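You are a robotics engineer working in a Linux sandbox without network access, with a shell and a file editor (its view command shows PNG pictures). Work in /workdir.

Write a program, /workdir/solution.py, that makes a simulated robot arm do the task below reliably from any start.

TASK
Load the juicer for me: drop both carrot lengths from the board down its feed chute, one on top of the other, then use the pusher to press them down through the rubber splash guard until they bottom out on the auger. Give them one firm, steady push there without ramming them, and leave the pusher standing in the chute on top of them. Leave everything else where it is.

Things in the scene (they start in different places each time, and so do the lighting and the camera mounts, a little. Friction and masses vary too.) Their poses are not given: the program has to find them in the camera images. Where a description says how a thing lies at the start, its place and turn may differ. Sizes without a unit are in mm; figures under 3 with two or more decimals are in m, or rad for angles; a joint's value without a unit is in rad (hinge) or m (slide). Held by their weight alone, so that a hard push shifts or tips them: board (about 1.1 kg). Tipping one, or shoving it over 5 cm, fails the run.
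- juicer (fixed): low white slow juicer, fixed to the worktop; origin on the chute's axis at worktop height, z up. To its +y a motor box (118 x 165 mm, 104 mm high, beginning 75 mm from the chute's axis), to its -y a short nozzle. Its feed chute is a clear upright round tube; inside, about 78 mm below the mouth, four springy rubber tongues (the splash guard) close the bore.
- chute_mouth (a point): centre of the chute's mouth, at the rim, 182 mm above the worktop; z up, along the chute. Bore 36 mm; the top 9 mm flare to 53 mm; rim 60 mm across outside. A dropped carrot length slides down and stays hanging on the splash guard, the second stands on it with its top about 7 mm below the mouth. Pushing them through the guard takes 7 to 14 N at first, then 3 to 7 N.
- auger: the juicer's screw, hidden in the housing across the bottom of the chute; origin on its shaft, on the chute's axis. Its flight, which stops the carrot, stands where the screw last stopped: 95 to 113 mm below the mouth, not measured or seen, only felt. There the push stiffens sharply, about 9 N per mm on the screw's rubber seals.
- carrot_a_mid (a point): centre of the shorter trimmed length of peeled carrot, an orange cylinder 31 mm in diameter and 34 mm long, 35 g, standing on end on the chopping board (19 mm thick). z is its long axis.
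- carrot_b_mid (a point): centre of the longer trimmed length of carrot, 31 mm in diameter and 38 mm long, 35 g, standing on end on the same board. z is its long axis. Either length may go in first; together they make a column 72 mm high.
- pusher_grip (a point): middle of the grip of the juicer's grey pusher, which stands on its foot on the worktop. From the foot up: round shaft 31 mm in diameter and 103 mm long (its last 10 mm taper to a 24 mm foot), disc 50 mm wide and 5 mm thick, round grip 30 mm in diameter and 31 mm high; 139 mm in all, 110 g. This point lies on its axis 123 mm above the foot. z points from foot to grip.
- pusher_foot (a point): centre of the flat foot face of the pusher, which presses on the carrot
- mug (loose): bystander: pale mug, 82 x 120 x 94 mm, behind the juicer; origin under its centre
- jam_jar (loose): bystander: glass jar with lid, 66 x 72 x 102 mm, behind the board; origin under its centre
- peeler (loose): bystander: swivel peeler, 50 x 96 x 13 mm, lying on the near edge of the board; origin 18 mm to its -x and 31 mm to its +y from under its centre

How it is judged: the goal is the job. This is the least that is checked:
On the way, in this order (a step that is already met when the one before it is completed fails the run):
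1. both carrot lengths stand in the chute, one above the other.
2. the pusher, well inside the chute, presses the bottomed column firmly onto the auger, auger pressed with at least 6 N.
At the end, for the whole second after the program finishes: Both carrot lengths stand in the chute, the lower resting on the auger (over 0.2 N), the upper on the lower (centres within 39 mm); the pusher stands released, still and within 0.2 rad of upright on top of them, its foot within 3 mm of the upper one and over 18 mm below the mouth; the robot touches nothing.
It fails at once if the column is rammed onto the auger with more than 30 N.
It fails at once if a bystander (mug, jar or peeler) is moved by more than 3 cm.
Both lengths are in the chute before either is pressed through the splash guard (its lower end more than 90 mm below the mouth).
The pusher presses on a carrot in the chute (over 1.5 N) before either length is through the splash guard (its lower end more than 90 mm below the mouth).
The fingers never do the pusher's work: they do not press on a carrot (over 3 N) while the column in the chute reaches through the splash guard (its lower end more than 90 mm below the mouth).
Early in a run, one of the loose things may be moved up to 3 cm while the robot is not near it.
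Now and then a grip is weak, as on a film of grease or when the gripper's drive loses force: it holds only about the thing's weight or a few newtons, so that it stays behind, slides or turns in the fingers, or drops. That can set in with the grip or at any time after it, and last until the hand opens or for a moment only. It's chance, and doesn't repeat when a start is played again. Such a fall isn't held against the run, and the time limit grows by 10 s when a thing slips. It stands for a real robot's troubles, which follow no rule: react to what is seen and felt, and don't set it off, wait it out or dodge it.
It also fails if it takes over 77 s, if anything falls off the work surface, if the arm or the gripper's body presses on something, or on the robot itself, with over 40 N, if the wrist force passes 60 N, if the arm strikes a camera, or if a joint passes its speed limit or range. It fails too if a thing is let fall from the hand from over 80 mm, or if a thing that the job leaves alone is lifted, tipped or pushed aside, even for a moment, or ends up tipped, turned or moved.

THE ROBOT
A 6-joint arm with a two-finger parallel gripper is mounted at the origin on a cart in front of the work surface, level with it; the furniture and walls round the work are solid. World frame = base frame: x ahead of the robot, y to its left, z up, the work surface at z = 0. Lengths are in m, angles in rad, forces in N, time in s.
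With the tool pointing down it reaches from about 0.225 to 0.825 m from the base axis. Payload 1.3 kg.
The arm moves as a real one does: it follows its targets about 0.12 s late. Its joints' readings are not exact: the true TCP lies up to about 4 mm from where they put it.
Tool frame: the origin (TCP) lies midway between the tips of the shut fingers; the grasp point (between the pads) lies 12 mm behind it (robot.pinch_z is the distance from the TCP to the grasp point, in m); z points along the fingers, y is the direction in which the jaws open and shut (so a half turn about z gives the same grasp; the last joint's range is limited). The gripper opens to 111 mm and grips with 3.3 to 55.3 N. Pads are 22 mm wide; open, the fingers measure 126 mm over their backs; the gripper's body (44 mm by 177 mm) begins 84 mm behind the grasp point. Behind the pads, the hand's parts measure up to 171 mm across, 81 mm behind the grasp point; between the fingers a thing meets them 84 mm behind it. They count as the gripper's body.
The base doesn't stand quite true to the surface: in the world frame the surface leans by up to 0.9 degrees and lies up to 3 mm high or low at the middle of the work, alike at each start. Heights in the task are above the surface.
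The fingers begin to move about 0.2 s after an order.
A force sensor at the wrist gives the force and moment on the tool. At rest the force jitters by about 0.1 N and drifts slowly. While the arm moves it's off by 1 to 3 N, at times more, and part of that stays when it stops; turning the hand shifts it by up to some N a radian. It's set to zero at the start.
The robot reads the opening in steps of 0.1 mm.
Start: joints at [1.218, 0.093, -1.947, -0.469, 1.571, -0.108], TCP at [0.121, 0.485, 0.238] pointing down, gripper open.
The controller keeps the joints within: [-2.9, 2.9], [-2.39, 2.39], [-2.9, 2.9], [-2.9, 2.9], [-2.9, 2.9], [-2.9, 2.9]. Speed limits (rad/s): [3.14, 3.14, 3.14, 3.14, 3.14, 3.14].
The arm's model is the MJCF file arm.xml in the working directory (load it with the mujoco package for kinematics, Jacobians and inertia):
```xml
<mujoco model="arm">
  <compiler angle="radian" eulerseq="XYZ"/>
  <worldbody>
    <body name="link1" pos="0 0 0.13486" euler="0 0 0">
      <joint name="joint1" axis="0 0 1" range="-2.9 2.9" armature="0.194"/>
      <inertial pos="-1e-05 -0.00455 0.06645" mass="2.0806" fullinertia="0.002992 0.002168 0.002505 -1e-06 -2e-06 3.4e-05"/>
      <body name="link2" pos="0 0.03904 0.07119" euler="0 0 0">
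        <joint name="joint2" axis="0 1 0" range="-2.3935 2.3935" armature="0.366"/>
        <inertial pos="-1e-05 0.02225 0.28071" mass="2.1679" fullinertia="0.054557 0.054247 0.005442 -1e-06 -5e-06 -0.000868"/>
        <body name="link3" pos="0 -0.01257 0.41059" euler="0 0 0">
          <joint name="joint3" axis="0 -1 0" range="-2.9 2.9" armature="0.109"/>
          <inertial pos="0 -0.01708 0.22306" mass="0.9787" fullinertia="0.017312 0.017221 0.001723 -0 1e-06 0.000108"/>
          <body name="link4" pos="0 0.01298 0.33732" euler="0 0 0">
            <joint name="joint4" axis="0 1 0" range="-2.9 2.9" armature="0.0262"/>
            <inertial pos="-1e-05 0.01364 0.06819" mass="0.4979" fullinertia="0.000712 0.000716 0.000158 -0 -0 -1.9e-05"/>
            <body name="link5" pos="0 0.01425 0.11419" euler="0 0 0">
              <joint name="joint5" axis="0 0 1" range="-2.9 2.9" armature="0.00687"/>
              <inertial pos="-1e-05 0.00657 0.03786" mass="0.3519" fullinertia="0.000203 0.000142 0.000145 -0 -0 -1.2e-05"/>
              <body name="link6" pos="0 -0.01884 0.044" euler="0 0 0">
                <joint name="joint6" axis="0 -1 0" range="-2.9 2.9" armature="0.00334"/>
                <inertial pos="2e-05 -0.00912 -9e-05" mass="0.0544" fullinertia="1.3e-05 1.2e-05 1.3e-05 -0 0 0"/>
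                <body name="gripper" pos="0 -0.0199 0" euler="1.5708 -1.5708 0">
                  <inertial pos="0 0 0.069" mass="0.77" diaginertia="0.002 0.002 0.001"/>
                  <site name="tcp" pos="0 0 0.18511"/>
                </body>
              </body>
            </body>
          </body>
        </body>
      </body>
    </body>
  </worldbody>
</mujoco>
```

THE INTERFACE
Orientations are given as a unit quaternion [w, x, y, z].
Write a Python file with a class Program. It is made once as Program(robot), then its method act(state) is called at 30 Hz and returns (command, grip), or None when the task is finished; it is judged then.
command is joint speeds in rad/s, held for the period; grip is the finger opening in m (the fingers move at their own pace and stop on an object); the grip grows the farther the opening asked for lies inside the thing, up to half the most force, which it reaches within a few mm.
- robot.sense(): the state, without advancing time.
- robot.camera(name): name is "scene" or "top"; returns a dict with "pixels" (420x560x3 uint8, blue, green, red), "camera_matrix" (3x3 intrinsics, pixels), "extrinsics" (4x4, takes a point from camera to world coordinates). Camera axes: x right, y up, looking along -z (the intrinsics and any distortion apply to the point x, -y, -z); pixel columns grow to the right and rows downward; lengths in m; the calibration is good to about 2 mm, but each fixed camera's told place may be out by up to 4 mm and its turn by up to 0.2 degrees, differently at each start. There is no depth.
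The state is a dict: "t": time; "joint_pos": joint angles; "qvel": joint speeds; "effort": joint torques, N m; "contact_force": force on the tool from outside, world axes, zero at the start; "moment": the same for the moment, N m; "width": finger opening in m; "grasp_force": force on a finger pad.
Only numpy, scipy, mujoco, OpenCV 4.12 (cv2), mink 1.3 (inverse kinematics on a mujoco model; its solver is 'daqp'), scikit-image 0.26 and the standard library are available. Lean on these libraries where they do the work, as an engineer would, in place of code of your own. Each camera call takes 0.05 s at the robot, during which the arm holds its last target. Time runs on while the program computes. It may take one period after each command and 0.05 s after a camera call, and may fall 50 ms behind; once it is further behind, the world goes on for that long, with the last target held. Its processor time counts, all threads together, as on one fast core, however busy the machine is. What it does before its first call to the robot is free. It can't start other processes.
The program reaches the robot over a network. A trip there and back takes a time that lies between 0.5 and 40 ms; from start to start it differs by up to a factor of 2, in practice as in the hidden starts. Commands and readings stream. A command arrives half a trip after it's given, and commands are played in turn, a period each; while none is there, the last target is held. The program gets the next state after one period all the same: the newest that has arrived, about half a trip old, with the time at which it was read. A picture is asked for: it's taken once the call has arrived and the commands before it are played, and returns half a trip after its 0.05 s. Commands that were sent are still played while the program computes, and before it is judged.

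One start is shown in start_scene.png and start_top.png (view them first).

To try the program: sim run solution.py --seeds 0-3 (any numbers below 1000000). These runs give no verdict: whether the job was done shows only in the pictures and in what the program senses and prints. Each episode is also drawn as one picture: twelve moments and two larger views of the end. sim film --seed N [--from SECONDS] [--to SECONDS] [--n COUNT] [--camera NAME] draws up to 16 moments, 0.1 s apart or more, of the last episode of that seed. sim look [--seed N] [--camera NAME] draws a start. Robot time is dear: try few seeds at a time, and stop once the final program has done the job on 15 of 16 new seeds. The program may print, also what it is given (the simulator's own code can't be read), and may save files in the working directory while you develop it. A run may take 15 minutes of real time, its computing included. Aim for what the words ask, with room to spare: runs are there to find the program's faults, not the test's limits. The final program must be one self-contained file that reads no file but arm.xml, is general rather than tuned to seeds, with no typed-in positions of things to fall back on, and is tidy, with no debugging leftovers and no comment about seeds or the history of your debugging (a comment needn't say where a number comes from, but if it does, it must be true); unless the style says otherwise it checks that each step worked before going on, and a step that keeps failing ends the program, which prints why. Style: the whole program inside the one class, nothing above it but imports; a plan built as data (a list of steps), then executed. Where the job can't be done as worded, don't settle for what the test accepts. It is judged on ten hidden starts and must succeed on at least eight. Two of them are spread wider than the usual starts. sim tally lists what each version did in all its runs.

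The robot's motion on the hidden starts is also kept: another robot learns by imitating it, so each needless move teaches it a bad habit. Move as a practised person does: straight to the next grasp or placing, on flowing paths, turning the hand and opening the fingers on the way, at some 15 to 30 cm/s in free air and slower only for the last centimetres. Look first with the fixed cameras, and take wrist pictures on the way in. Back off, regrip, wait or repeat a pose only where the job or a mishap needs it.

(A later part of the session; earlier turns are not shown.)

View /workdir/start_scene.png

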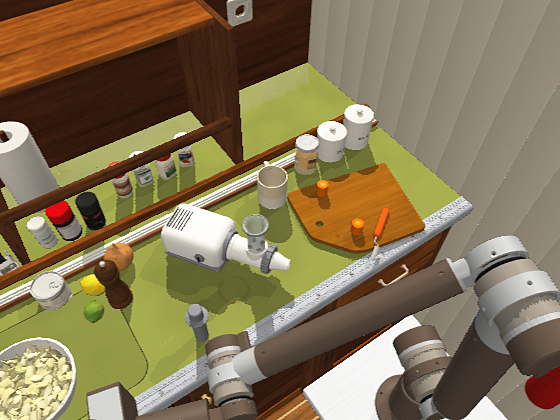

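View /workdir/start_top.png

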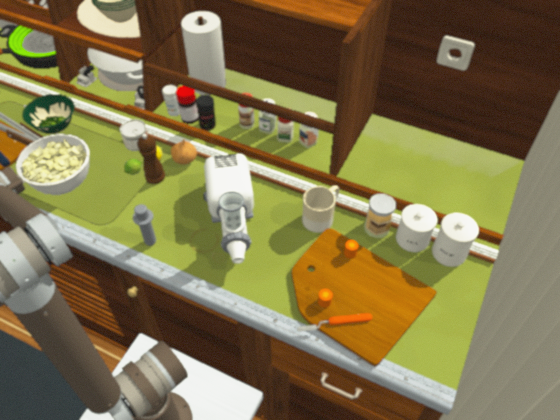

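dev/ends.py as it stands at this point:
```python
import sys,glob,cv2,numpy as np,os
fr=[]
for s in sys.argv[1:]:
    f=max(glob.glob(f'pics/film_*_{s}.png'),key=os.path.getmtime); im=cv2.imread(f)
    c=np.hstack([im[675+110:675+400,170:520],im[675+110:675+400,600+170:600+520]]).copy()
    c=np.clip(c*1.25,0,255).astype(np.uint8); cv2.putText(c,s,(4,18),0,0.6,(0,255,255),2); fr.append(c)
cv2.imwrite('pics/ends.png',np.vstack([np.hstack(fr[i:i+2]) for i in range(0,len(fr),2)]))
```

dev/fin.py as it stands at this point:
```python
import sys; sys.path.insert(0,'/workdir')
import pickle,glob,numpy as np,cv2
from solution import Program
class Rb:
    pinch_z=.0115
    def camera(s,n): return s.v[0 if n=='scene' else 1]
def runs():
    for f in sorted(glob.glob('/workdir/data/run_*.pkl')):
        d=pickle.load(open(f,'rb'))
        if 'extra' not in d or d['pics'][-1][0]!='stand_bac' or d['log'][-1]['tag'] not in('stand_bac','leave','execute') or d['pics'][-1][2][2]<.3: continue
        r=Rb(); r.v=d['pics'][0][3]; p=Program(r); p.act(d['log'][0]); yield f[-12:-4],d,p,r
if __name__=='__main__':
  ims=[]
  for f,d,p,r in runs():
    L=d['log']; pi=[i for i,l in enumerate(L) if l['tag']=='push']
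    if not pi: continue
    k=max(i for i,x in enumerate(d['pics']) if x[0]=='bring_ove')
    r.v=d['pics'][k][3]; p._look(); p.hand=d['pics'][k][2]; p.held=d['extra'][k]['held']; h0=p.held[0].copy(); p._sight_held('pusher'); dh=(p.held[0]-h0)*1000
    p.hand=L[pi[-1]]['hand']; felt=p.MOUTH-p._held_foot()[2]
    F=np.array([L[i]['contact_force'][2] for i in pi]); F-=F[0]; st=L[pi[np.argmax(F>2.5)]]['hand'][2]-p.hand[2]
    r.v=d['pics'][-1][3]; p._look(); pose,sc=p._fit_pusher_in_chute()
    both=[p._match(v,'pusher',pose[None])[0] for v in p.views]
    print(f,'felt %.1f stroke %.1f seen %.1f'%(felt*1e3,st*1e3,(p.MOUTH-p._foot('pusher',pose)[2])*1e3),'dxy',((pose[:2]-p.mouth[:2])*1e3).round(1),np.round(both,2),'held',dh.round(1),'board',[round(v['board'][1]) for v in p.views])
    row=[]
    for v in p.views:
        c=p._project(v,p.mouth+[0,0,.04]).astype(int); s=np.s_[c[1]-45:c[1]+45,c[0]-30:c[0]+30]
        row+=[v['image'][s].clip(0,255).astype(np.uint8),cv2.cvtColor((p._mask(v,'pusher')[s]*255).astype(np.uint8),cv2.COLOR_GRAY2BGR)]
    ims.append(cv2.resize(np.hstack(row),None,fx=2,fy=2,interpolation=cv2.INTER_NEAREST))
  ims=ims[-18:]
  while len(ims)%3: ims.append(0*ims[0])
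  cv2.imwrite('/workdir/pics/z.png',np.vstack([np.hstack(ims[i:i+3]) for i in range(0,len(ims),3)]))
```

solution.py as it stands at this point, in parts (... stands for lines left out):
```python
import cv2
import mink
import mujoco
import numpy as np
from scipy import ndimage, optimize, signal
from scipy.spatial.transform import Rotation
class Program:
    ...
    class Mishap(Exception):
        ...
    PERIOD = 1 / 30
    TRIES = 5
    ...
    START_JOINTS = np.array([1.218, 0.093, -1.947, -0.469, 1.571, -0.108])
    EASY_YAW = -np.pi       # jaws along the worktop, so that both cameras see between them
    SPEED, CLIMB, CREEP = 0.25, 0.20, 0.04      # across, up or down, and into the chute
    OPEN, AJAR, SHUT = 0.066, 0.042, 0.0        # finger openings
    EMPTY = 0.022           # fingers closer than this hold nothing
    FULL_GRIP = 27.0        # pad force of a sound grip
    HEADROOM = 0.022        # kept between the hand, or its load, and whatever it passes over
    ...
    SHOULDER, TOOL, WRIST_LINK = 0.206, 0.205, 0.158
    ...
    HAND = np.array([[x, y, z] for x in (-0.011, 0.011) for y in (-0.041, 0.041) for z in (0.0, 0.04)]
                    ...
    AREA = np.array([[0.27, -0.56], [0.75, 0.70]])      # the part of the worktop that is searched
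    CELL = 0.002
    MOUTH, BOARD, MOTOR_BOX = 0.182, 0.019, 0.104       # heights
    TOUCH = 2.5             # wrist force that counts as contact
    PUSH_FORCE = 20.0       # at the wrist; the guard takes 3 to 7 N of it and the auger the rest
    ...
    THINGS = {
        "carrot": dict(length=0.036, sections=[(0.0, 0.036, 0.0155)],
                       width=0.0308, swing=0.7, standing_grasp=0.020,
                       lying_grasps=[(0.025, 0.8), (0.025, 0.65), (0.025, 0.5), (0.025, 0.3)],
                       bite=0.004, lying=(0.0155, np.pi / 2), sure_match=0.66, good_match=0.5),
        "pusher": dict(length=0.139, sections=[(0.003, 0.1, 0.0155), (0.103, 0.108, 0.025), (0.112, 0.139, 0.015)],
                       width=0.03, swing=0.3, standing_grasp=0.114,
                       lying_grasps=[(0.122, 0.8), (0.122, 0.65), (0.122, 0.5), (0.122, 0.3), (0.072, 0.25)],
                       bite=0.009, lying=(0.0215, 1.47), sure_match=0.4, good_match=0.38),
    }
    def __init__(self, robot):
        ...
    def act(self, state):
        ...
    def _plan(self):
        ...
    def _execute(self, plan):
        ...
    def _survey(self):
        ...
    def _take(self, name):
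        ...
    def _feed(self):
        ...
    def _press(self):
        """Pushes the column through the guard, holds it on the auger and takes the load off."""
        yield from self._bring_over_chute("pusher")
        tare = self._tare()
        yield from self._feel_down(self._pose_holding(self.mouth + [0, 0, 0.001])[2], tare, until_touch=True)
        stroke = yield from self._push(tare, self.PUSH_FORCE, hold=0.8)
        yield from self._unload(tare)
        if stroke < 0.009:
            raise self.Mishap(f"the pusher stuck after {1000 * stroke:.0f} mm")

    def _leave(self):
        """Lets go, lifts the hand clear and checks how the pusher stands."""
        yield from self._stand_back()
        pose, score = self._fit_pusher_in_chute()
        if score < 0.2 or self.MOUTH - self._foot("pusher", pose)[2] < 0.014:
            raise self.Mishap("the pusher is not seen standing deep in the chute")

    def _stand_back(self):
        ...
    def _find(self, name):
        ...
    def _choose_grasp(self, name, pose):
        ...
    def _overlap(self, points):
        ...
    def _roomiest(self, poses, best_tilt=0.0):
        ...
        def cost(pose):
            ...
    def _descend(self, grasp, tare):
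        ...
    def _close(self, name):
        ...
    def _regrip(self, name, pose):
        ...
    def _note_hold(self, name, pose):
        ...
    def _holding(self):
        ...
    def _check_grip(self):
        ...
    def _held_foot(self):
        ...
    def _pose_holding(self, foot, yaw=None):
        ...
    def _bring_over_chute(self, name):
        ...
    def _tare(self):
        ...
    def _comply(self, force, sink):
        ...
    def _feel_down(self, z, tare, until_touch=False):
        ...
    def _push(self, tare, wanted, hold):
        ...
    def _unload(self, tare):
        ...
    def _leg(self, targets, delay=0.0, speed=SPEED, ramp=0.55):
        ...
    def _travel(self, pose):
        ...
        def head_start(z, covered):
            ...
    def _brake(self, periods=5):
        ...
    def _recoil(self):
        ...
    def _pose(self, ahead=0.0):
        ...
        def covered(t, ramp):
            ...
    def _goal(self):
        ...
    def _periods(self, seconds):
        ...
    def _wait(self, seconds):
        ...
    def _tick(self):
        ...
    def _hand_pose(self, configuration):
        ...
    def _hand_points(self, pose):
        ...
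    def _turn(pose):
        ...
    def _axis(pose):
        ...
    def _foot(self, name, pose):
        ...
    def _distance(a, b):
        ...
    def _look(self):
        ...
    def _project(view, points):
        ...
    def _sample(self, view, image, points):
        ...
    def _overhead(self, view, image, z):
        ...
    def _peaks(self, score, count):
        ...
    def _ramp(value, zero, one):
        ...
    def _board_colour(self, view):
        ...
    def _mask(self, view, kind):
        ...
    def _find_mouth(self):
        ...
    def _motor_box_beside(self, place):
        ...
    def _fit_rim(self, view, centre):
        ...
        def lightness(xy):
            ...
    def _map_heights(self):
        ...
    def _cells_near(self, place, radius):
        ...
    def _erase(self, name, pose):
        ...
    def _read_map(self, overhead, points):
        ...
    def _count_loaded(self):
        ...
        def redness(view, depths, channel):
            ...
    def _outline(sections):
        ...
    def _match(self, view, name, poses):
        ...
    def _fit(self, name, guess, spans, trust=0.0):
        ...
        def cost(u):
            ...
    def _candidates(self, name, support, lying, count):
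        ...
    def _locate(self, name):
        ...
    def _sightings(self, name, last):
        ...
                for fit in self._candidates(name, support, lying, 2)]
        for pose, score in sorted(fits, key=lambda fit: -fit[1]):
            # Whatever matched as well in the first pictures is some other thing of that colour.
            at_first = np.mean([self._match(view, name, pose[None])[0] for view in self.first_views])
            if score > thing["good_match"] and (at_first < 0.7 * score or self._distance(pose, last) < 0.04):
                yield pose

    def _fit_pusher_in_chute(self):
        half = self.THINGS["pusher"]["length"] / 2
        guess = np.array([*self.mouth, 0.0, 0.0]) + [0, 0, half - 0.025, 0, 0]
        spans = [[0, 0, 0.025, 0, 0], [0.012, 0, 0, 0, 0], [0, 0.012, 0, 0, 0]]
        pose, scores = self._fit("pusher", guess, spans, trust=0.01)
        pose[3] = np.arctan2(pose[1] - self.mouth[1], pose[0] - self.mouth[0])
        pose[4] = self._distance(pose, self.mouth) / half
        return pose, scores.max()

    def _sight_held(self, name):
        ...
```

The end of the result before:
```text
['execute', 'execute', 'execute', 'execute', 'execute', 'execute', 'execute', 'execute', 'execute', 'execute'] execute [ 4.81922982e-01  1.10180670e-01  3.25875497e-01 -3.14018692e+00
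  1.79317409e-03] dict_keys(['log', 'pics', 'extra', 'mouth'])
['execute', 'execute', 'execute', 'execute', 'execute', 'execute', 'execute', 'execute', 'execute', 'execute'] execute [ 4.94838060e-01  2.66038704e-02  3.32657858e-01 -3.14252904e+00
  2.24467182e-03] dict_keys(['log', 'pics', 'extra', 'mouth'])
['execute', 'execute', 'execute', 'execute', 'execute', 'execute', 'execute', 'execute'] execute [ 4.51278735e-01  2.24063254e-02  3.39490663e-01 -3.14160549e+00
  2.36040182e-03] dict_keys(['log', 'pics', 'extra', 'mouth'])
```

```bash
cd /workdir && sed -i "s/if 'extra' not in d or .*: continue/if 'extra' not in d or len(d['pics'])<5 or d['log'][-1]['tag']!='execute' or d['pics'][-1][2][2]<.3 or d['extra'][-2]['held'] is None: continue/; s/k=max(i for i,x in enumerate(d\['pics'\]) if x\[0\]=='bring_ove')/k=-2/" dev/fin.py && rm -f pics/z.png && python3 dev/fin.py
```

View /workdir/pics/z.png

```text
51355293 felt 37.2 stroke 33.7 seen 38.4 dxy [-2.   1.2] [0.34 0.34] held [-0.9 -0.8  1.1] board [186, 192]
06812077 felt 28.7 stroke 25.0 seen 31.0 dxy [-0.9 -0.8] [0.46 0.43] held [-0.4 -3.3  1.3] board [185, 191]
15922244 felt 30.3 stroke 24.6 seen 30.1 dxy [-0.6  0.6] [0.34 0.42] held [ 0.6 -0.7 -0.7] board [202, 206]
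48069514 felt 35.1 stroke 29.0 seen 32.9 dxy [-3.2 -0.1] [0.33 0.39] held [ 1.4 -2.8 -0.7] board [202, 198]
55520878 felt 33.3 stroke 29.2 seen 30.7 dxy [-2.6 -0.1] [0.32 0.39] held [ 2.3 -1.8  0.8] board [195, 195]
19037657 felt 39.5 stroke 34.2 seen 39.4 dxy [-2.2  0.7] [0.27 0.39] held [-1.2 -1.3 -0.2] board [211, 210]
05562766 felt 18.4 stroke 19.0 seen 23.1 dxy [-2.4  0.9] [0.49 0.46] held [ 2.1 -0.4 -1.2] board [213, 210]
87307806 felt 40.9 stroke 36.3 seen 40.0 dxy [-0.9  1. ] [0.37 0.37] held [-11.7  -0.  -18.1] board [193, 189]
87772289 felt 41.3 stroke 33.7 seen 39.6 dxy [-0.5  1.5] [0.34 0.41] held [-1.8  3.7  0.1] board [168, 190]
47623915 felt 39.3 stroke 36.3 seen 40.0 dxy [-2.1  0.8] [0.37 0.36] held [ 1.6 -2.   1.2] board [193, 189]
95297578 felt 40.3 stroke 33.5 seen 41.2 dxy [-0.1 -0.7] [0.29 0.4 ] held [ 0.7  3.  -0.2] board [168, 190]
91062578 felt 34.8 stroke 26.8 seen 28.4 dxy [ 0.4 -1. ] [0.3 0.4] held [ 1.  -0.1  3.4] board [189, 197]
41953821 felt 38.6 stroke 33.0 seen 34.2 dxy [-2.4 -1.5] [0.39 0.21] held [ 0.3 -4.2 -0.6] board [194, 202]
29554339 felt 31.7 stroke 25.4 seen 30.1 dxy [ 0.1 -0.3] [0.3  0.43] held [-2.5 -1.7 -1.4] board [206, 202]
21561061 felt 29.6 stroke 25.3 seen 27.4 dxy [0.6 4.4] [0.53 0.4 ] held [-0.9 -0.8  0.3] board [195, 192]
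58146852 felt 33.4 stroke 28.4 seen 31.3 dxy [ 1.  -0.6] [0.34 0.4 ] held [ 0.2 -1.4 -0.2] board [201, 204]
37949345 felt 39.8 stroke 34.9 seen 39.7 dxy [-1.6  1.5] [0.44 0.42] held [ 0.1 -1.4 -1. ] board [207, 194]
06585750 felt 39.6 stroke 33.4 seen 38.4 dxy [ 1.3 -1.8] [0.37 0.36] held [ 1.4 -3.2 -0.1] board [180, 187]
83130299 felt 33.8 stroke 29.2 seen 36.7 dxy [ 0.6 -0. ] [0.55 0.48] held [0.2 1.5 1.3] board [191, 185]
27414044 felt 31.5 stroke 25.8 seen 26.9 dxy [-3.1  0.6] [0.21 0.39] held [-1.6 -3.1  0. ] board [191, 194]
32511646 felt 33.5 stroke 27.4 seen 28.4 dxy [-1.8  0.4] [0.36 0.43] held [ 1.8 -0.1  0.4] board [192, 201]
32665548 felt 27.8 stroke 21.7 seen 26.2 dxy [-0.2  0.6] [0.41 0.5 ] held [-0.2 -2.1 -0.1] board [184, 188]
32730752 felt 35.1 stroke 29.9 seen 32.9 dxy [-2.   2.4] [0.45 0.37] held [-1.1 -1.7 -0.1] board [199, 202]
34490531 felt 31.5 stroke 26.0 seen 29.5 dxy [-2.6  0.5] [0.41 0.47] held [-4.3  0.4 -1. ] board [191, 194]
96930041 felt 24.8 stroke 18.8 seen 13.1 dxy [-11.4  -4.4] [0.14 0.4 ] held [-0.9  0.1 -0.6] board [170, 180]
```

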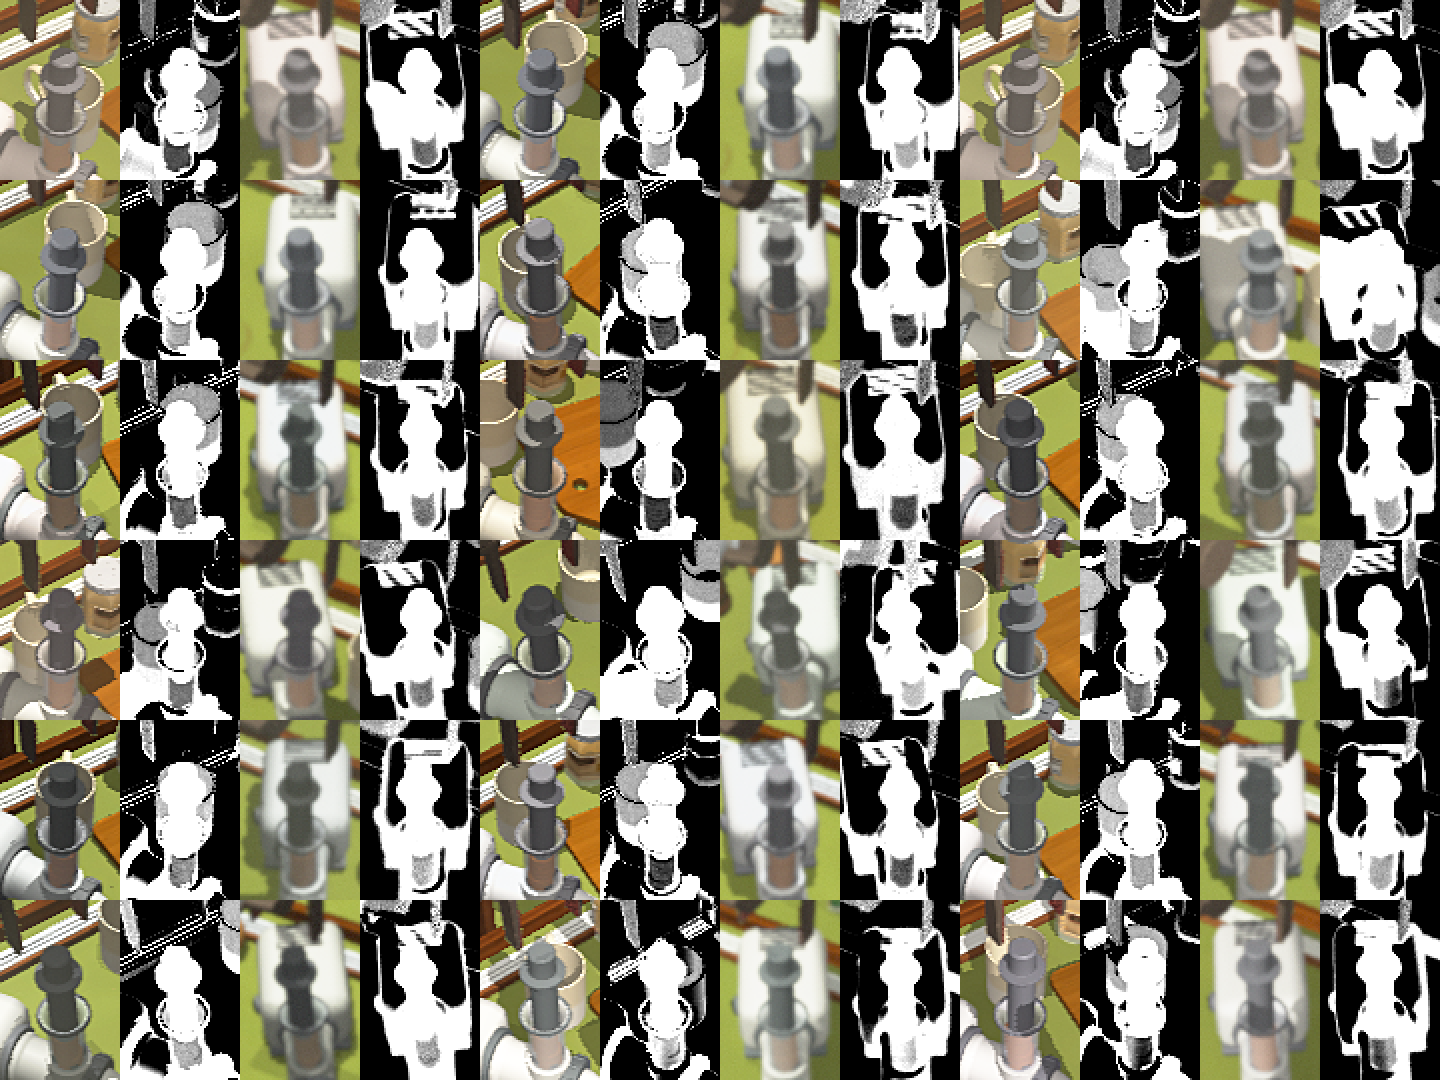

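```bash
cd /workdir && cp solution.py dev/solution_v11.py && cat > dev/fix3.py <<'EOF'
s = open('/workdir/solution.py').read()
def rep(a, b):
    global s
    assert s.count(a) == 1, (s.count(a), a)
    s = s.replace(a, b)
rep('''        yield from self._unload(tare)
        if stroke < 0.009:
''', '''        depth = self.MOUTH - self._held_foot()[2]
        yield from self._unload(tare)
        if stroke < 0.009 and depth < 0.017:        # a column that is already down does not give way again
''')
rep('''    def _fit_pusher_in_chute(self):
''', '''    def _fit_pusher_in_chute(self):
        """The pusher's pose and match. The bore keeps it near the axis, so one clear view tells its depth."""
''')
rep('''        spans = [[0, 0, 0.025, 0, 0], [0.012, 0, 0, 0, 0], [0, 0.012, 0, 0, 0]]
        pose, scores = self._fit("pusher", guess, spans, trust=0.01)
''', '''        pose, scores = self._fit("pusher", guess, np.diag([0.008, 0.008, 0.04, 0, 0])[:3], trust=0.08)
''')
rep('self._foot("pusher", pose)[2] < 0.014', 'self._foot("pusher", pose)[2] < 0.012')
open('/workdir/solution.py','w').write(s)
EOF
python3 dev/fix3.py && python3 dev/fin.py | cut -c1-80
cat > dev/neg.py <<'EOF'
from fin import *
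for f,d,p,r in runs():
    o=[]
    for k in (0,2,-3):
        r.v=d['pics'][k][3]; p._look(); pose,sc=p._fit_pusher_in_chute(); o+=[round(float(sc),2),round((p.MOUTH-p._foot('pusher',pose)[2])*1e3)]
    print(f,o)
EOF
cd dev && python3 neg.py
```

```text
51355293 felt 37.2 stroke 33.7 seen 37.0 dxy [-1.1  0.6] [0.3  0.39] held [-0.9 
06812077 felt 28.7 stroke 25.0 seen 31.2 dxy [-0.9 -0.6] [0.47 0.43] held [-0.4 
15922244 felt 30.3 stroke 24.6 seen 30.0 dxy [-0.7  0.6] [0.34 0.42] held [ 0.6 
48069514 felt 35.1 stroke 29.0 seen 33.5 dxy [-2.5 -0.1] [0.34 0.4 ] held [ 1.4 
55520878 felt 33.3 stroke 29.2 seen 31.1 dxy [-1.9 -0.2] [0.35 0.41] held [ 2.3 
19037657 felt 39.5 stroke 34.2 seen 39.9 dxy [-1.7  0.4] [0.27 0.4 ] held [-1.2 
05562766 felt 18.4 stroke 19.0 seen 23.7 dxy [-2.   0.9] [0.49 0.46] held [ 2.1 
87307806 felt 40.9 stroke 36.3 seen 39.8 dxy [-0.8  0.8] [0.37 0.37] held [-11.7
87772289 felt 41.3 stroke 33.7 seen 39.5 dxy [-0.6  1.5] [0.34 0.41] held [-1.8 
47623915 felt 39.3 stroke 36.3 seen 36.9 dxy [-1.6  0.8] [0.34 0.37] held [ 1.6 
95297578 felt 40.3 stroke 33.5 seen 41.2 dxy [-0.1 -0.7] [0.29 0.4 ] held [ 0.7 
91062578 felt 34.8 stroke 26.8 seen 28.3 dxy [ 0.3 -0.8] [0.3  0.41] held [ 1.  
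41953821 felt 38.6 stroke 33.0 seen 35.1 dxy [-1.3 -1.3] [0.4 0.2] held [ 0.3 -4
29554339 felt 31.7 stroke 25.4 seen 29.8 dxy [-0.2 -0.5] [0.3  0.43] held [-2.5 
21561061 felt 29.6 stroke 25.3 seen 28.4 dxy [0.5 3.6] [0.55 0.43] held [-0.9 -0
58146852 felt 33.4 stroke 28.4 seen 31.0 dxy [ 0.7 -0.6] [0.33 0.4 ] held [ 0.2 
37949345 felt 39.8 stroke 34.9 seen 39.9 dxy [-1.5  1.4] [0.44 0.43] held [ 0.1 
06585750 felt 39.6 stroke 33.4 seen 38.1 dxy [ 1.  -1.6] [0.37 0.38] held [ 1.4 
83130299 felt 33.8 stroke 29.2 seen 35.9 dxy [0.5 0.1] [0.55 0.48] held [0.2 1.5
27414044 felt 31.5 stroke 25.8 seen 28.2 dxy [-1.6  1.4] [0.23 0.4 ] held [-1.6 
32511646 felt 33.5 stroke 27.4 seen 29.1 dxy [-1.1  0.4] [0.37 0.43] held [ 1.8 
32665548 felt 27.8 stroke 21.7 seen 26.5 dxy [-0.   0.5] [0.41 0.5 ] held [-0.2 
32730752 felt 35.1 stroke 29.9 seen 33.2 dxy [-1.8  2.1] [0.45 0.38] held [-1.1 
34490531 felt 31.5 stroke 26.0 seen 29.1 dxy [-2.   0.7] [0.41 0.47] held [-4.3 
96930041 felt 24.8 stroke 18.8 seen 26.0 dxy [-2.1  1. ] [0.25 0.43] held [-0.9 
Traceback (most recent call last):
  File "/workdir/dev/neg.py", line 2, in <module>
    for f,d,p,r in runs():
                   ~~~~^^
  File "/workdir/dev/fin.py", line 11, in runs
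    r=Rb(); r.v=d['pics'][0][3]; p=Program(r); p.act(d['log'][0]); yield f[-12:-4],d,p,r
                                   ~~~~~~~^^^
  File "/workdir/solution.py", line 65, in __init__
    model = mujoco.MjModel.from_xml_path("arm.xml")
ValueError: ParseXML: Error opening file 'arm.xml'
```

```bash
cd /workdir && python3 dev/neg.py
```

```text
51355293 [-0.01, 25, -0.13, 25, -0.13, 25]
06812077 [0.06, 16, 0.1, 32, -0.15, 25]
15922244 [0.12, 4, -0.11, 25, 0.08, -1]
48069514 [0.13, 0, 0.12, 44, -0.11, 25]
55520878 [0.14, 33, 0.11, 39, -0.07, 25]
19037657 [0.12, 2, 0.07, 26, -0.03, 25]
05562766 [0.14, 38, 0.08, 50, -0.09, 25]
87307806 [0.07, 15, -0.1, 25, 0.07, 10]
87772289 [0.24, 8, 0.19, 9, 0.13, 6]
47623915 [0.07, 15, -0.05, 25, -0.07, 25]
95297578 [0.24, 8, 0.16, 49, -0.09, 25]
91062578 [0.2, 42, 0.21, 42, 0.13, -11]
41953821 [0.06, 27, 0.08, 5, -0.12, 25]
29554339 [0.22, 6, 0.06, 37, 0.08, 31]
21561061 [-0.02, 25, -0.07, 25, -0.08, 25]
58146852 [0.18, 3, 0.11, 35, 0.05, 26]
37949345 [0.12, 47, 0.07, 13, -0.05, 25]
06585750 [0.03, 26, 0.12, 22, -0.07, 25]
83130299 [0.13, 29, -0.06, 25, -0.15, 25]
27414044 [0.12, 13, 0.08, 40, 0.12, 37]
32511646 [0.16, 25, 0.16, 25, 0.02, 26]
32665548 [0.16, 27, 0.07, 24, 0.07, 6]
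32730752 [0.11, 1, 0.1, 18, 0.08, -4]
34490531 [0.09, 7, 0.09, 7, -0.13, 25]
96930041 [0.26, 32, -0.13, 25, -0.08, 25]
```

```bash
cd /workdir && sed -i 's/if score < 0.2 or self.MOUTH/if score < 0.25 or self.MOUTH/' solution.py && cat > dev/mar.py <<'EOF'
from fin import *
def red(p,view,depths,ch):
    c=p._sample(view,view["image"],p.mouth-np.outer(np.linspace(*depths,6),[0,0,1])); return np.median(1-c[:,ch]/c[:,2])
for f,d,p,r in runs():
    o=[]
    for k,x in enumerate(d['pics']):
        e=d['extra'][k]
        if abs(e['state']['width']-.042)<.004 and np.hypot(*(x[2][:2]-p.mouth[:2]))<.03:
            r.v=x[3]; p._look()
            o.append('low %s up %s'%(np.round([red(p,v,(.055,.07),1)-red(p,a,(.055,.07),1) for v,a in zip(p.views,p.first_views)],2),np.round([red(p,v,(.006,.014),0) for v in p.views],2)))
    p.views=p.first_views
    sc=[[round(float(p._match(v,n,q[None])[0]),2) for v in p.views] for n in p.waiting for q in p.waiting[n]]
    print(f,' | '.join(o),sc)
EOF
python3 dev/mar.py
```

```text
51355293 low [0.17 0.16] up [0.16 0.03] | low [0.15 0.17] up [0.79 0.82] [[0.9, 0.87], [0.92, 0.89], [0.63, 0.7]]
06812077 low [0.13 0.16] up [0.07 0.07] | low [0.12 0.14] up [0.82 0.62] [[0.82, 0.88], [0.86, 0.82], [0.63, 0.63]]
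15922244 low [0.18 0.19] up [ 0.1  -0.01] | low [0.17 0.17] up [0.73 0.93] [[0.89, 0.77], [0.89, 0.83], [0.67, 0.63]]
48069514 low [0.14 0.17] up [0.13 0.  ] | low [0.14 0.18] up [0.65 0.84] [[0.87, 0.9], [0.58, 0.88], [0.66, 0.66]]
55520878 low [0.2  0.19] up [ 0.04 -0.01] | low [0.16 0.16] up [0.75 0.8 ] [[0.92, 0.76], [0.9, 0.75], [0.66, 0.65]]
19037657 low [0.16 0.14] up [0.09 0.02] | low [0.15 0.14] up [0.91 0.94] [[0.83, 0.76], [0.81, 0.78], [0.64, 0.61]]
05562766 low [0.14 0.16] up [0.25 0.08] | low [0.13 0.14] up [0.74 0.93] [[0.84, 0.85], [0.86, 0.85], [0.63, 0.67]]
87307806 low [0.2  0.17] up [0.14 0.06] | low [0.14 0.14] up [0.7 0.8] [[0.91, 0.87], [0.89, 0.86], [0.68, 0.68]]
87772289 low [0.15 0.16] up [0.14 0.02] | low [0.16 0.15] up [0.85 0.91] [[0.87, 0.86], [0.83, 0.86], [0.69, 0.72]]
47623915 low [0.17 0.17] up [0.14 0.06] [[0.91, 0.87], [0.89, 0.86], [0.68, 0.68]]
95297578 low [0.16 0.15] up [0.14 0.02] [[0.87, 0.86], [0.83, 0.86], [0.69, 0.72]]
91062578 low [0.19 0.18] up [0.9  0.83] [[0.87, 0.83], [0.89, 0.83], [0.67, 0.6]]
41953821 low [0.13 0.14] up [0.15 0.02] | low [0.13 0.14] up [0.72 0.96] [[0.94, 0.93], [0.91, 0.91], [0.69, 0.71]]
29554339 low [0.18 0.17] up [ 0.14 -0.01] | low [0.18 0.16] up [0.82 0.91] [[0.88, 0.86], [0.88, 0.84], [0.67, 0.63]]
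21561061 low [0.17 0.14] up [0.23 0.14] | low [0.15 0.14] up [0.86 0.83] [[0.87, 0.88], [0.86, 0.79], [0.67, 0.58]]
58146852 low [0.16 0.14] up [0.13 0.03] | low [0.16 0.13] up [0.88 0.81] [[0.89, 0.73], [0.88, 0.68], [0.64, 0.63]]
37949345 low [0.13 0.16] up [0.14 0.05] | low [0.13 0.16] up [0.73 0.86] [[0.87, 0.89], [0.85, 0.89], [0.69, 0.69]]
06585750 low [0.14 0.13] up [0.14 0.21] | low [0.13 0.13] up [0.84 0.21] [[0.93, 0.87], [0.89, 0.91], [0.55, 0.67]]
83130299 low [0.18 0.13] up [0.16 0.01] | low [0.18 0.14] up [0.79 0.96] [[0.91, 0.77], [0.8, 0.77], [0.52, 0.65]]
27414044 low [0.2  0.18] up [-0.   -0.01] | low [0.2  0.15] up [0.93 0.74] [[0.92, 0.87], [0.87, 0.93], [0.66, 0.63]]
32511646 low [0.22 0.24] up [ 0.05 -0.  ] | low [0.19 0.19] up [0.77 0.96] [[0.87, 0.9], [0.84, 0.81], [0.59, 0.63]]
32665548 low [0.14 0.14] up [0.04 0.02] | low [0.14 0.14] up [0.81 0.9 ] [[0.88, 0.82], [0.91, 0.87], [0.64, 0.69]]
32730752 low [0.15 0.18] up [0.18 0.08] | low [0.13 0.17] up [0.69 0.65] [[0.9, 0.88], [0.8, 0.89], [0.61, 0.61]]
34490531 low [0.1  0.12] up [0.02 0.01] | low [0.09 0.11] up [0.82 0.96] [[0.87, 0.82], [0.87, 0.91], [0.72, 0.71]]
96930041 low [0.13 0.14] up [ 0.06 -0.01] | low [0.13 0.15] up [0.81 0.95] [[0.9, 0.88], [0.92, 0.86], [0.72, 0.73]]
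```

```bash
cd /workdir && awk 'length>120{print FNR": "length}' solution.py; sim run solution.py --seeds 300-303 2>&1 | grep -v drawn; sim tally | tail -1
```

```text
seed 300: ran (33.73 s, 0.21 s of it while the program computed)
  peaks (forces smoothed over 0.04 s; joint_speed as a share of its limit): {'wrist_N': 18.24, 'joint_speed': 0.25}
  printed:
    14.6 s, feed the second carrot: the grip went weak; gripped again
    16.1 s, feed the second carrot: the grip went weak; gripped again
    Done: the carrots are on the auger and the pusher stands on them.
seed 301: ran (29.71 s, 0.25 s of it while the program computed)
  peaks (forces smoothed over 0.04 s; joint_speed as a share of its limit): {'wrist_N': 19.18, 'joint_speed': 0.26}
  printed:
    Done: the carrots are on the auger and the pusher stands on them.
seed 302: ran (29.79 s, 0.21 s of it while the program computed)
  peaks (forces smoothed over 0.04 s; joint_speed as a share of its limit): {'wrist_N': 19.17, 'joint_speed': 0.24}
  printed:
    Done: the carrots are on the auger and the pusher stands on them.
seed 303: ran (32.09 s, 0.32 s of it while the program computed)
  peaks (forces smoothed over 0.04 s; joint_speed as a share of its limit): {'wrist_N': 18.92, 'joint_speed': 0.5}
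  printed:
    Done: the carrots are on the auger and the pusher stands on them.
4 run
version 13, solution.py as it stands: 4 runs, on seeds 300-303; peak wrist force 19 N, highest fall 51 mm, largest shift of a thing to be left alone 0 mm
```

```bash
cd /workdir && sim run solution.py --seeds 304-307 2>&1 | grep -v drawn; sim tally | tail -1; python3 dev/ends.py 300 301 302 303 304 305 306 307
```

View /workdir/pics/ends.png

```text
seed 304: ran (29.83 s, 0.23 s of it while the program computed)
  peaks (forces smoothed over 0.04 s; joint_speed as a share of its limit): {'wrist_N': 19.24, 'joint_speed': 0.22}
  printed:
    Done: the carrots are on the auger and the pusher stands on them.
seed 305: ran (29.32 s, 0.22 s of it while the program computed)
  peaks (forces smoothed over 0.04 s; joint_speed as a share of its limit): {'wrist_N': 18.54, 'joint_speed': 0.25}
  printed:
    Done: the carrots are on the auger and the pusher stands on them.
seed 306: ran (30.18 s, 0.23 s of it while the program computed)
  peaks (forces smoothed over 0.04 s; joint_speed as a share of its limit): {'wrist_N': 19.72, 'joint_speed': 0.25}
  printed:
    Done: the carrots are on the auger and the pusher stands on them.
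seed 307: ran (29.35 s, 0.22 s of it while the program computed)
  peaks (forces smoothed over 0.04 s; joint_speed as a share of its limit): {'wrist_N': 18.55, 'joint_speed': 0.21}
  printed:
    Done: the carrots are on the auger and the pusher stands on them.
4 run
version 13, solution.py as it stands: 8 runs, on seeds 300-307; peak wrist force 20 N, highest fall 52 mm, largest shift of a thing to be left alone 0 mm
```

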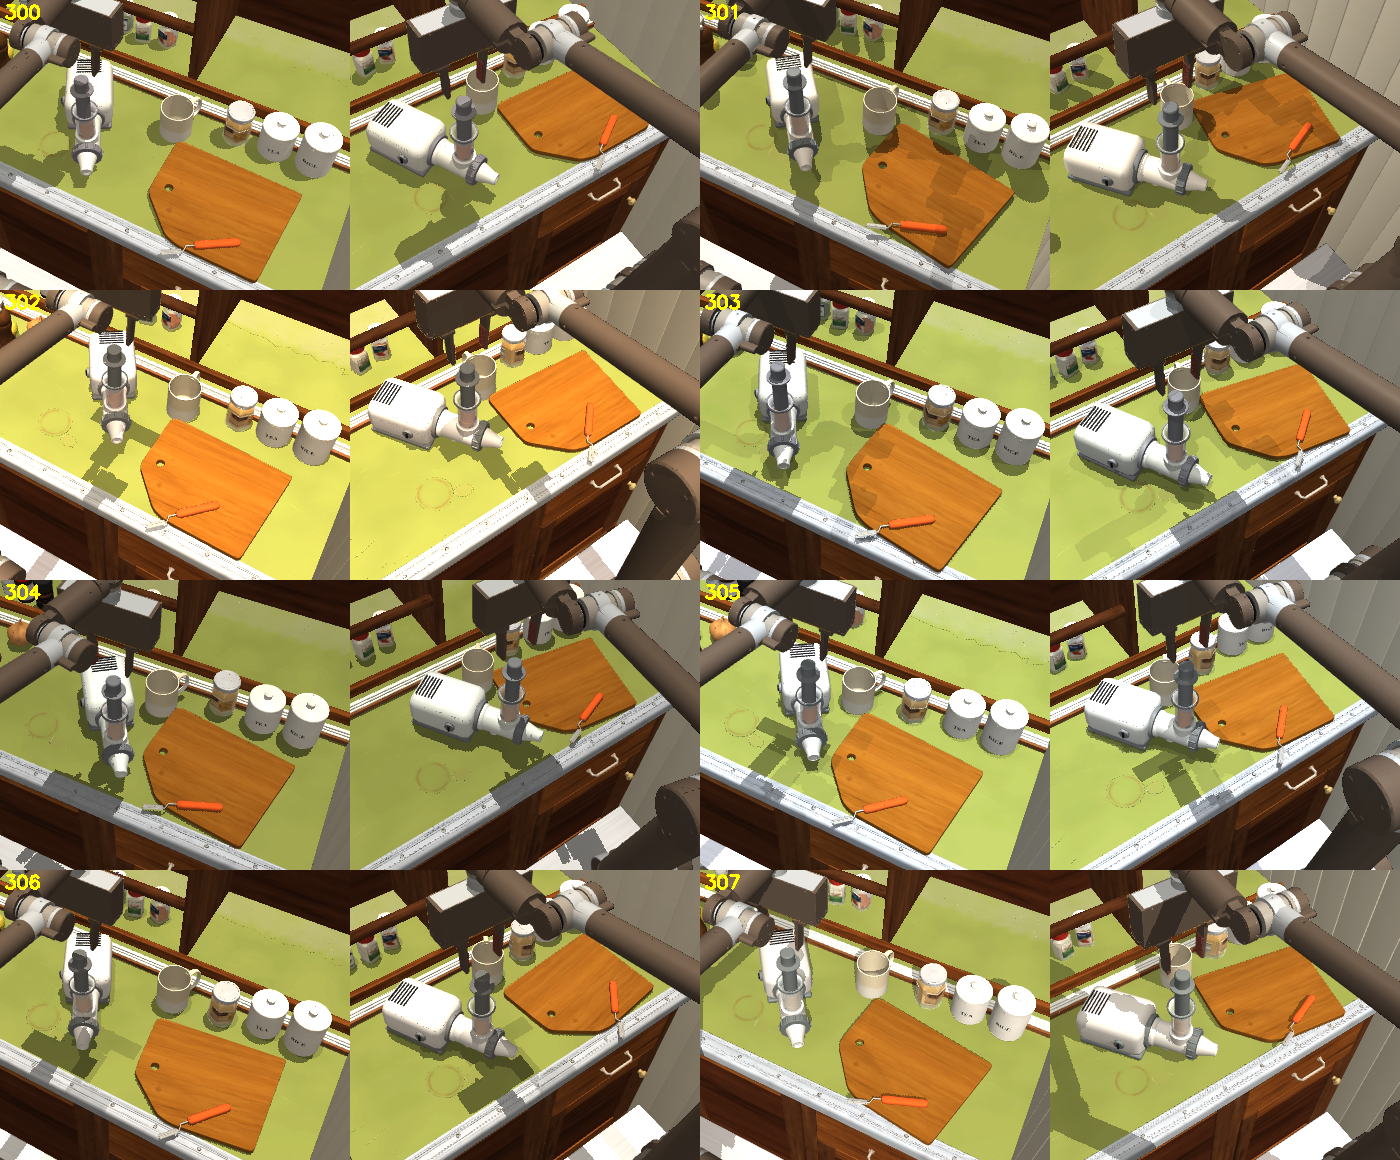

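```bash
cd /workdir && cp $(ls -t pics/film_*_303.png | head -1) pics/v.png; sim run solution.py --seeds 308-311 2>&1 | grep -v drawn; sim tally | tail -1
```

View /workdir/pics/v.png

```text
seed 308: ran (30.21 s, 0.43 s of it while the program computed)
  peaks (forces smoothed over 0.04 s; joint_speed as a share of its limit): {'wrist_N': 18.88, 'joint_speed': 0.25}
  printed:
    Done: the carrots are on the auger and the pusher stands on them.
seed 309: ran (32.83 s, 0.36 s of it while the program computed)
  peaks (forces smoothed over 0.04 s; joint_speed as a share of its limit): {'wrist_N': 19.49, 'joint_speed': 0.23}
  printed:
    7.1 s, feed the first carrot: the grip went weak; gripped again
    8.6 s, feed the first carrot: the grip went weak; gripped again
    Done: the carrots are on the auger and the pusher stands on them.
seed 310: ran (30.18 s, 0.44 s of it while the program computed)
  peaks (forces smoothed over 0.04 s; joint_speed as a share of its limit): {'wrist_N': 20.66, 'joint_speed': 0.23}
  printed:
    Done: the carrots are on the auger and the pusher stands on them.
seed 311: ran (29.83 s, 0.24 s of it while the program computed)
  peaks (forces smoothed over 0.04 s; joint_speed as a share of its limit): {'wrist_N': 18.86, 'joint_speed': 0.25}
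  printed:
    Done: the carrots are on the auger and the pusher stands on them.
4 run
version 13, solution.py as it stands: 12 runs, on seeds 300-311; peak wrist force 21 N, highest fall 52 mm, largest shift of a thing to be left alone 0 mm
```

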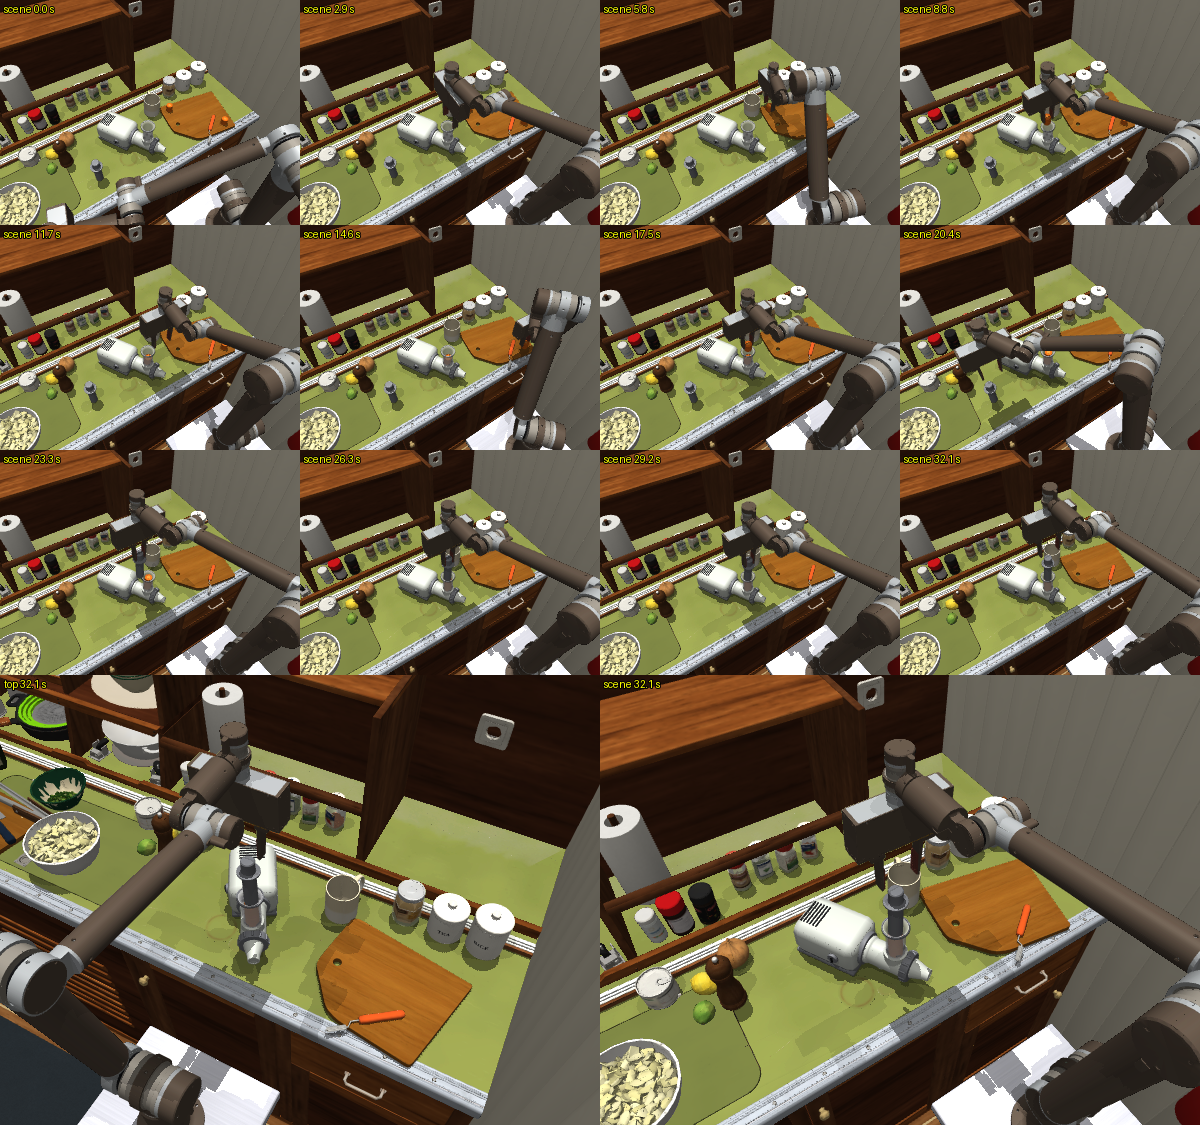

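```bash
cd /workdir && sim run solution.py --seeds 312-315 2>&1 | grep -v drawn; sim tally; python3 dev/ends.py 308 309 310 311 312 313 314 315; grep -n -i "dbg\|seed\|print(" solution.py; head -9 solution.py; grep -n "open(\|from_xml" solution.py
```

View /workdir/pics/ends.png

```text
seed 312: ran (29.52 s, 0.2 s of it while the program computed)
  peaks (forces smoothed over 0.04 s; joint_speed as a share of its limit): {'wrist_N': 19.37, 'joint_speed': 0.23}
  printed:
    Done: the carrots are on the auger and the pusher stands on them.
seed 313: ran (31.42 s, 0.24 s of it while the program computed)
  peaks (forces smoothed over 0.04 s; joint_speed as a share of its limit): {'wrist_N': 20.47, 'joint_speed': 0.22}
  printed:
    7.2 s, feed the first carrot: the grip went weak; gripped again
    Done: the carrots are on the auger and the pusher stands on them.
seed 314: ran (30.46 s, 0.23 s of it while the program computed)
  peaks (forces smoothed over 0.04 s; joint_speed as a share of its limit): {'wrist_N': 19.94, 'joint_speed': 0.23}
  printed:
    Done: the carrots are on the auger and the pusher stands on them.
seed 315: ran (29.56 s, 0.2 s of it while the program computed)
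  peaks (forces smoothed over 0.04 s; joint_speed as a share of its limit): {'wrist_N': 19.29, 'joint_speed': 0.25}
  printed:
    Done: the carrots are on the auger and the pusher stands on them.
4 run
versions 1-1: 12 runs
version 2, dev/p1.py: 2 runs, on seeds 0-1; peak wrist force 19 N, highest fall 39 mm, largest shift of a thing to be left alone 0 mm
version 3, dev/logged.py: 4 runs, on seeds 2-5; peak wrist force 19 N, highest fall 52 mm, largest shift of a thing to be left alone 0 mm
version 4, dev/logged.py: 4 runs, on seeds 5-8; peak wrist force 20 N, highest fall 51 mm, largest shift of a thing to be left alone 0 mm
version 5, dev/logged.py: 4 runs, on seeds 9-12; peak wrist force 40 N, highest fall 760 mm, largest shift of a thing to be left alone 0 mm
version 6, dev/logged.py: 4 runs, on seeds 9-11,13; peak wrist force 61 N, highest fall 51 mm, largest shift of a thing to be left alone 0 mm
version 7, dev/logged.py: 4 runs, on seeds 9,11,13-14; peak wrist force 23 N, highest fall 100 mm, largest shift of a thing to be left alone 0 mm
version 8, dev/logged.py: 8 runs, on seeds 14-21; peak wrist force 20 N, highest fall 49 mm, largest shift of a thing to be left alone 0 mm
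version 9, solution.py: 8 runs, on seeds 100-107; peak wrist force 27 N, highest fall 49 mm, largest shift of a thing to be left alone 14 mm
version 10, dev/logged.py: 4 runs, on seeds 104-107; peak wrist force 19 N, highest fall 36 mm, largest shift of a thing to be left alone 0 mm
version 11, solution.py: 8 runs, on seeds 200-207; peak wrist force 20 N, highest fall 51 mm, largest shift of a thing to be left alone 0 mm
version 12, dev/logged.py: 1 runs, on seeds 205; peak wrist force 19 N, highest fall 36 mm, largest shift of a thing to be left alone 0 mm
version 13, solution.py as it stands: 16 runs, on seeds 300-315; peak wrist force 21 N, highest fall 52 mm, largest shift of a thing to be left alone 0 mm
124:                print(f"{self.state['t']:.1f} s, {step['name']}: {mishap}")
127:                    print(f"Giving up: '{step['name']}' failed {self.TRIES} times ({mishap}).")
133:        print("Done: the carrots are on the auger and the pusher stands on them.")
import cv2
import mink
import mujoco
import numpy as np
from scipy import ndimage, optimize, signal
from scipy.spatial.transform import Rotation


class Program:
65:        model = mujoco.MjModel.from_xml_path("arm.xml")
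```

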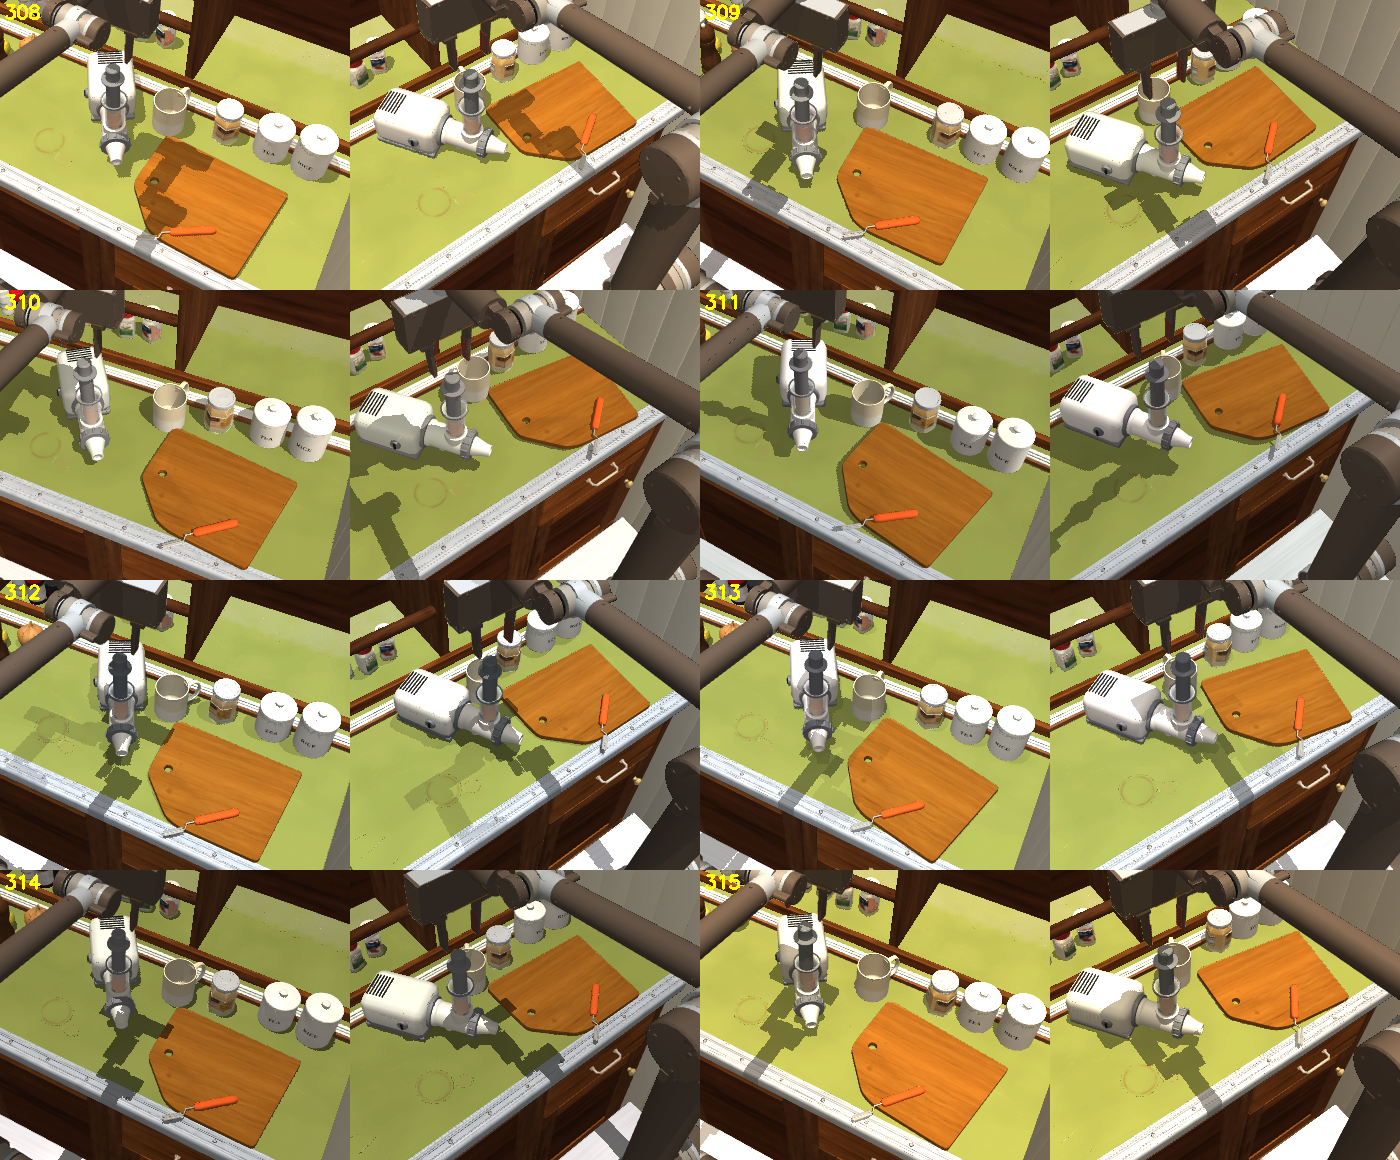

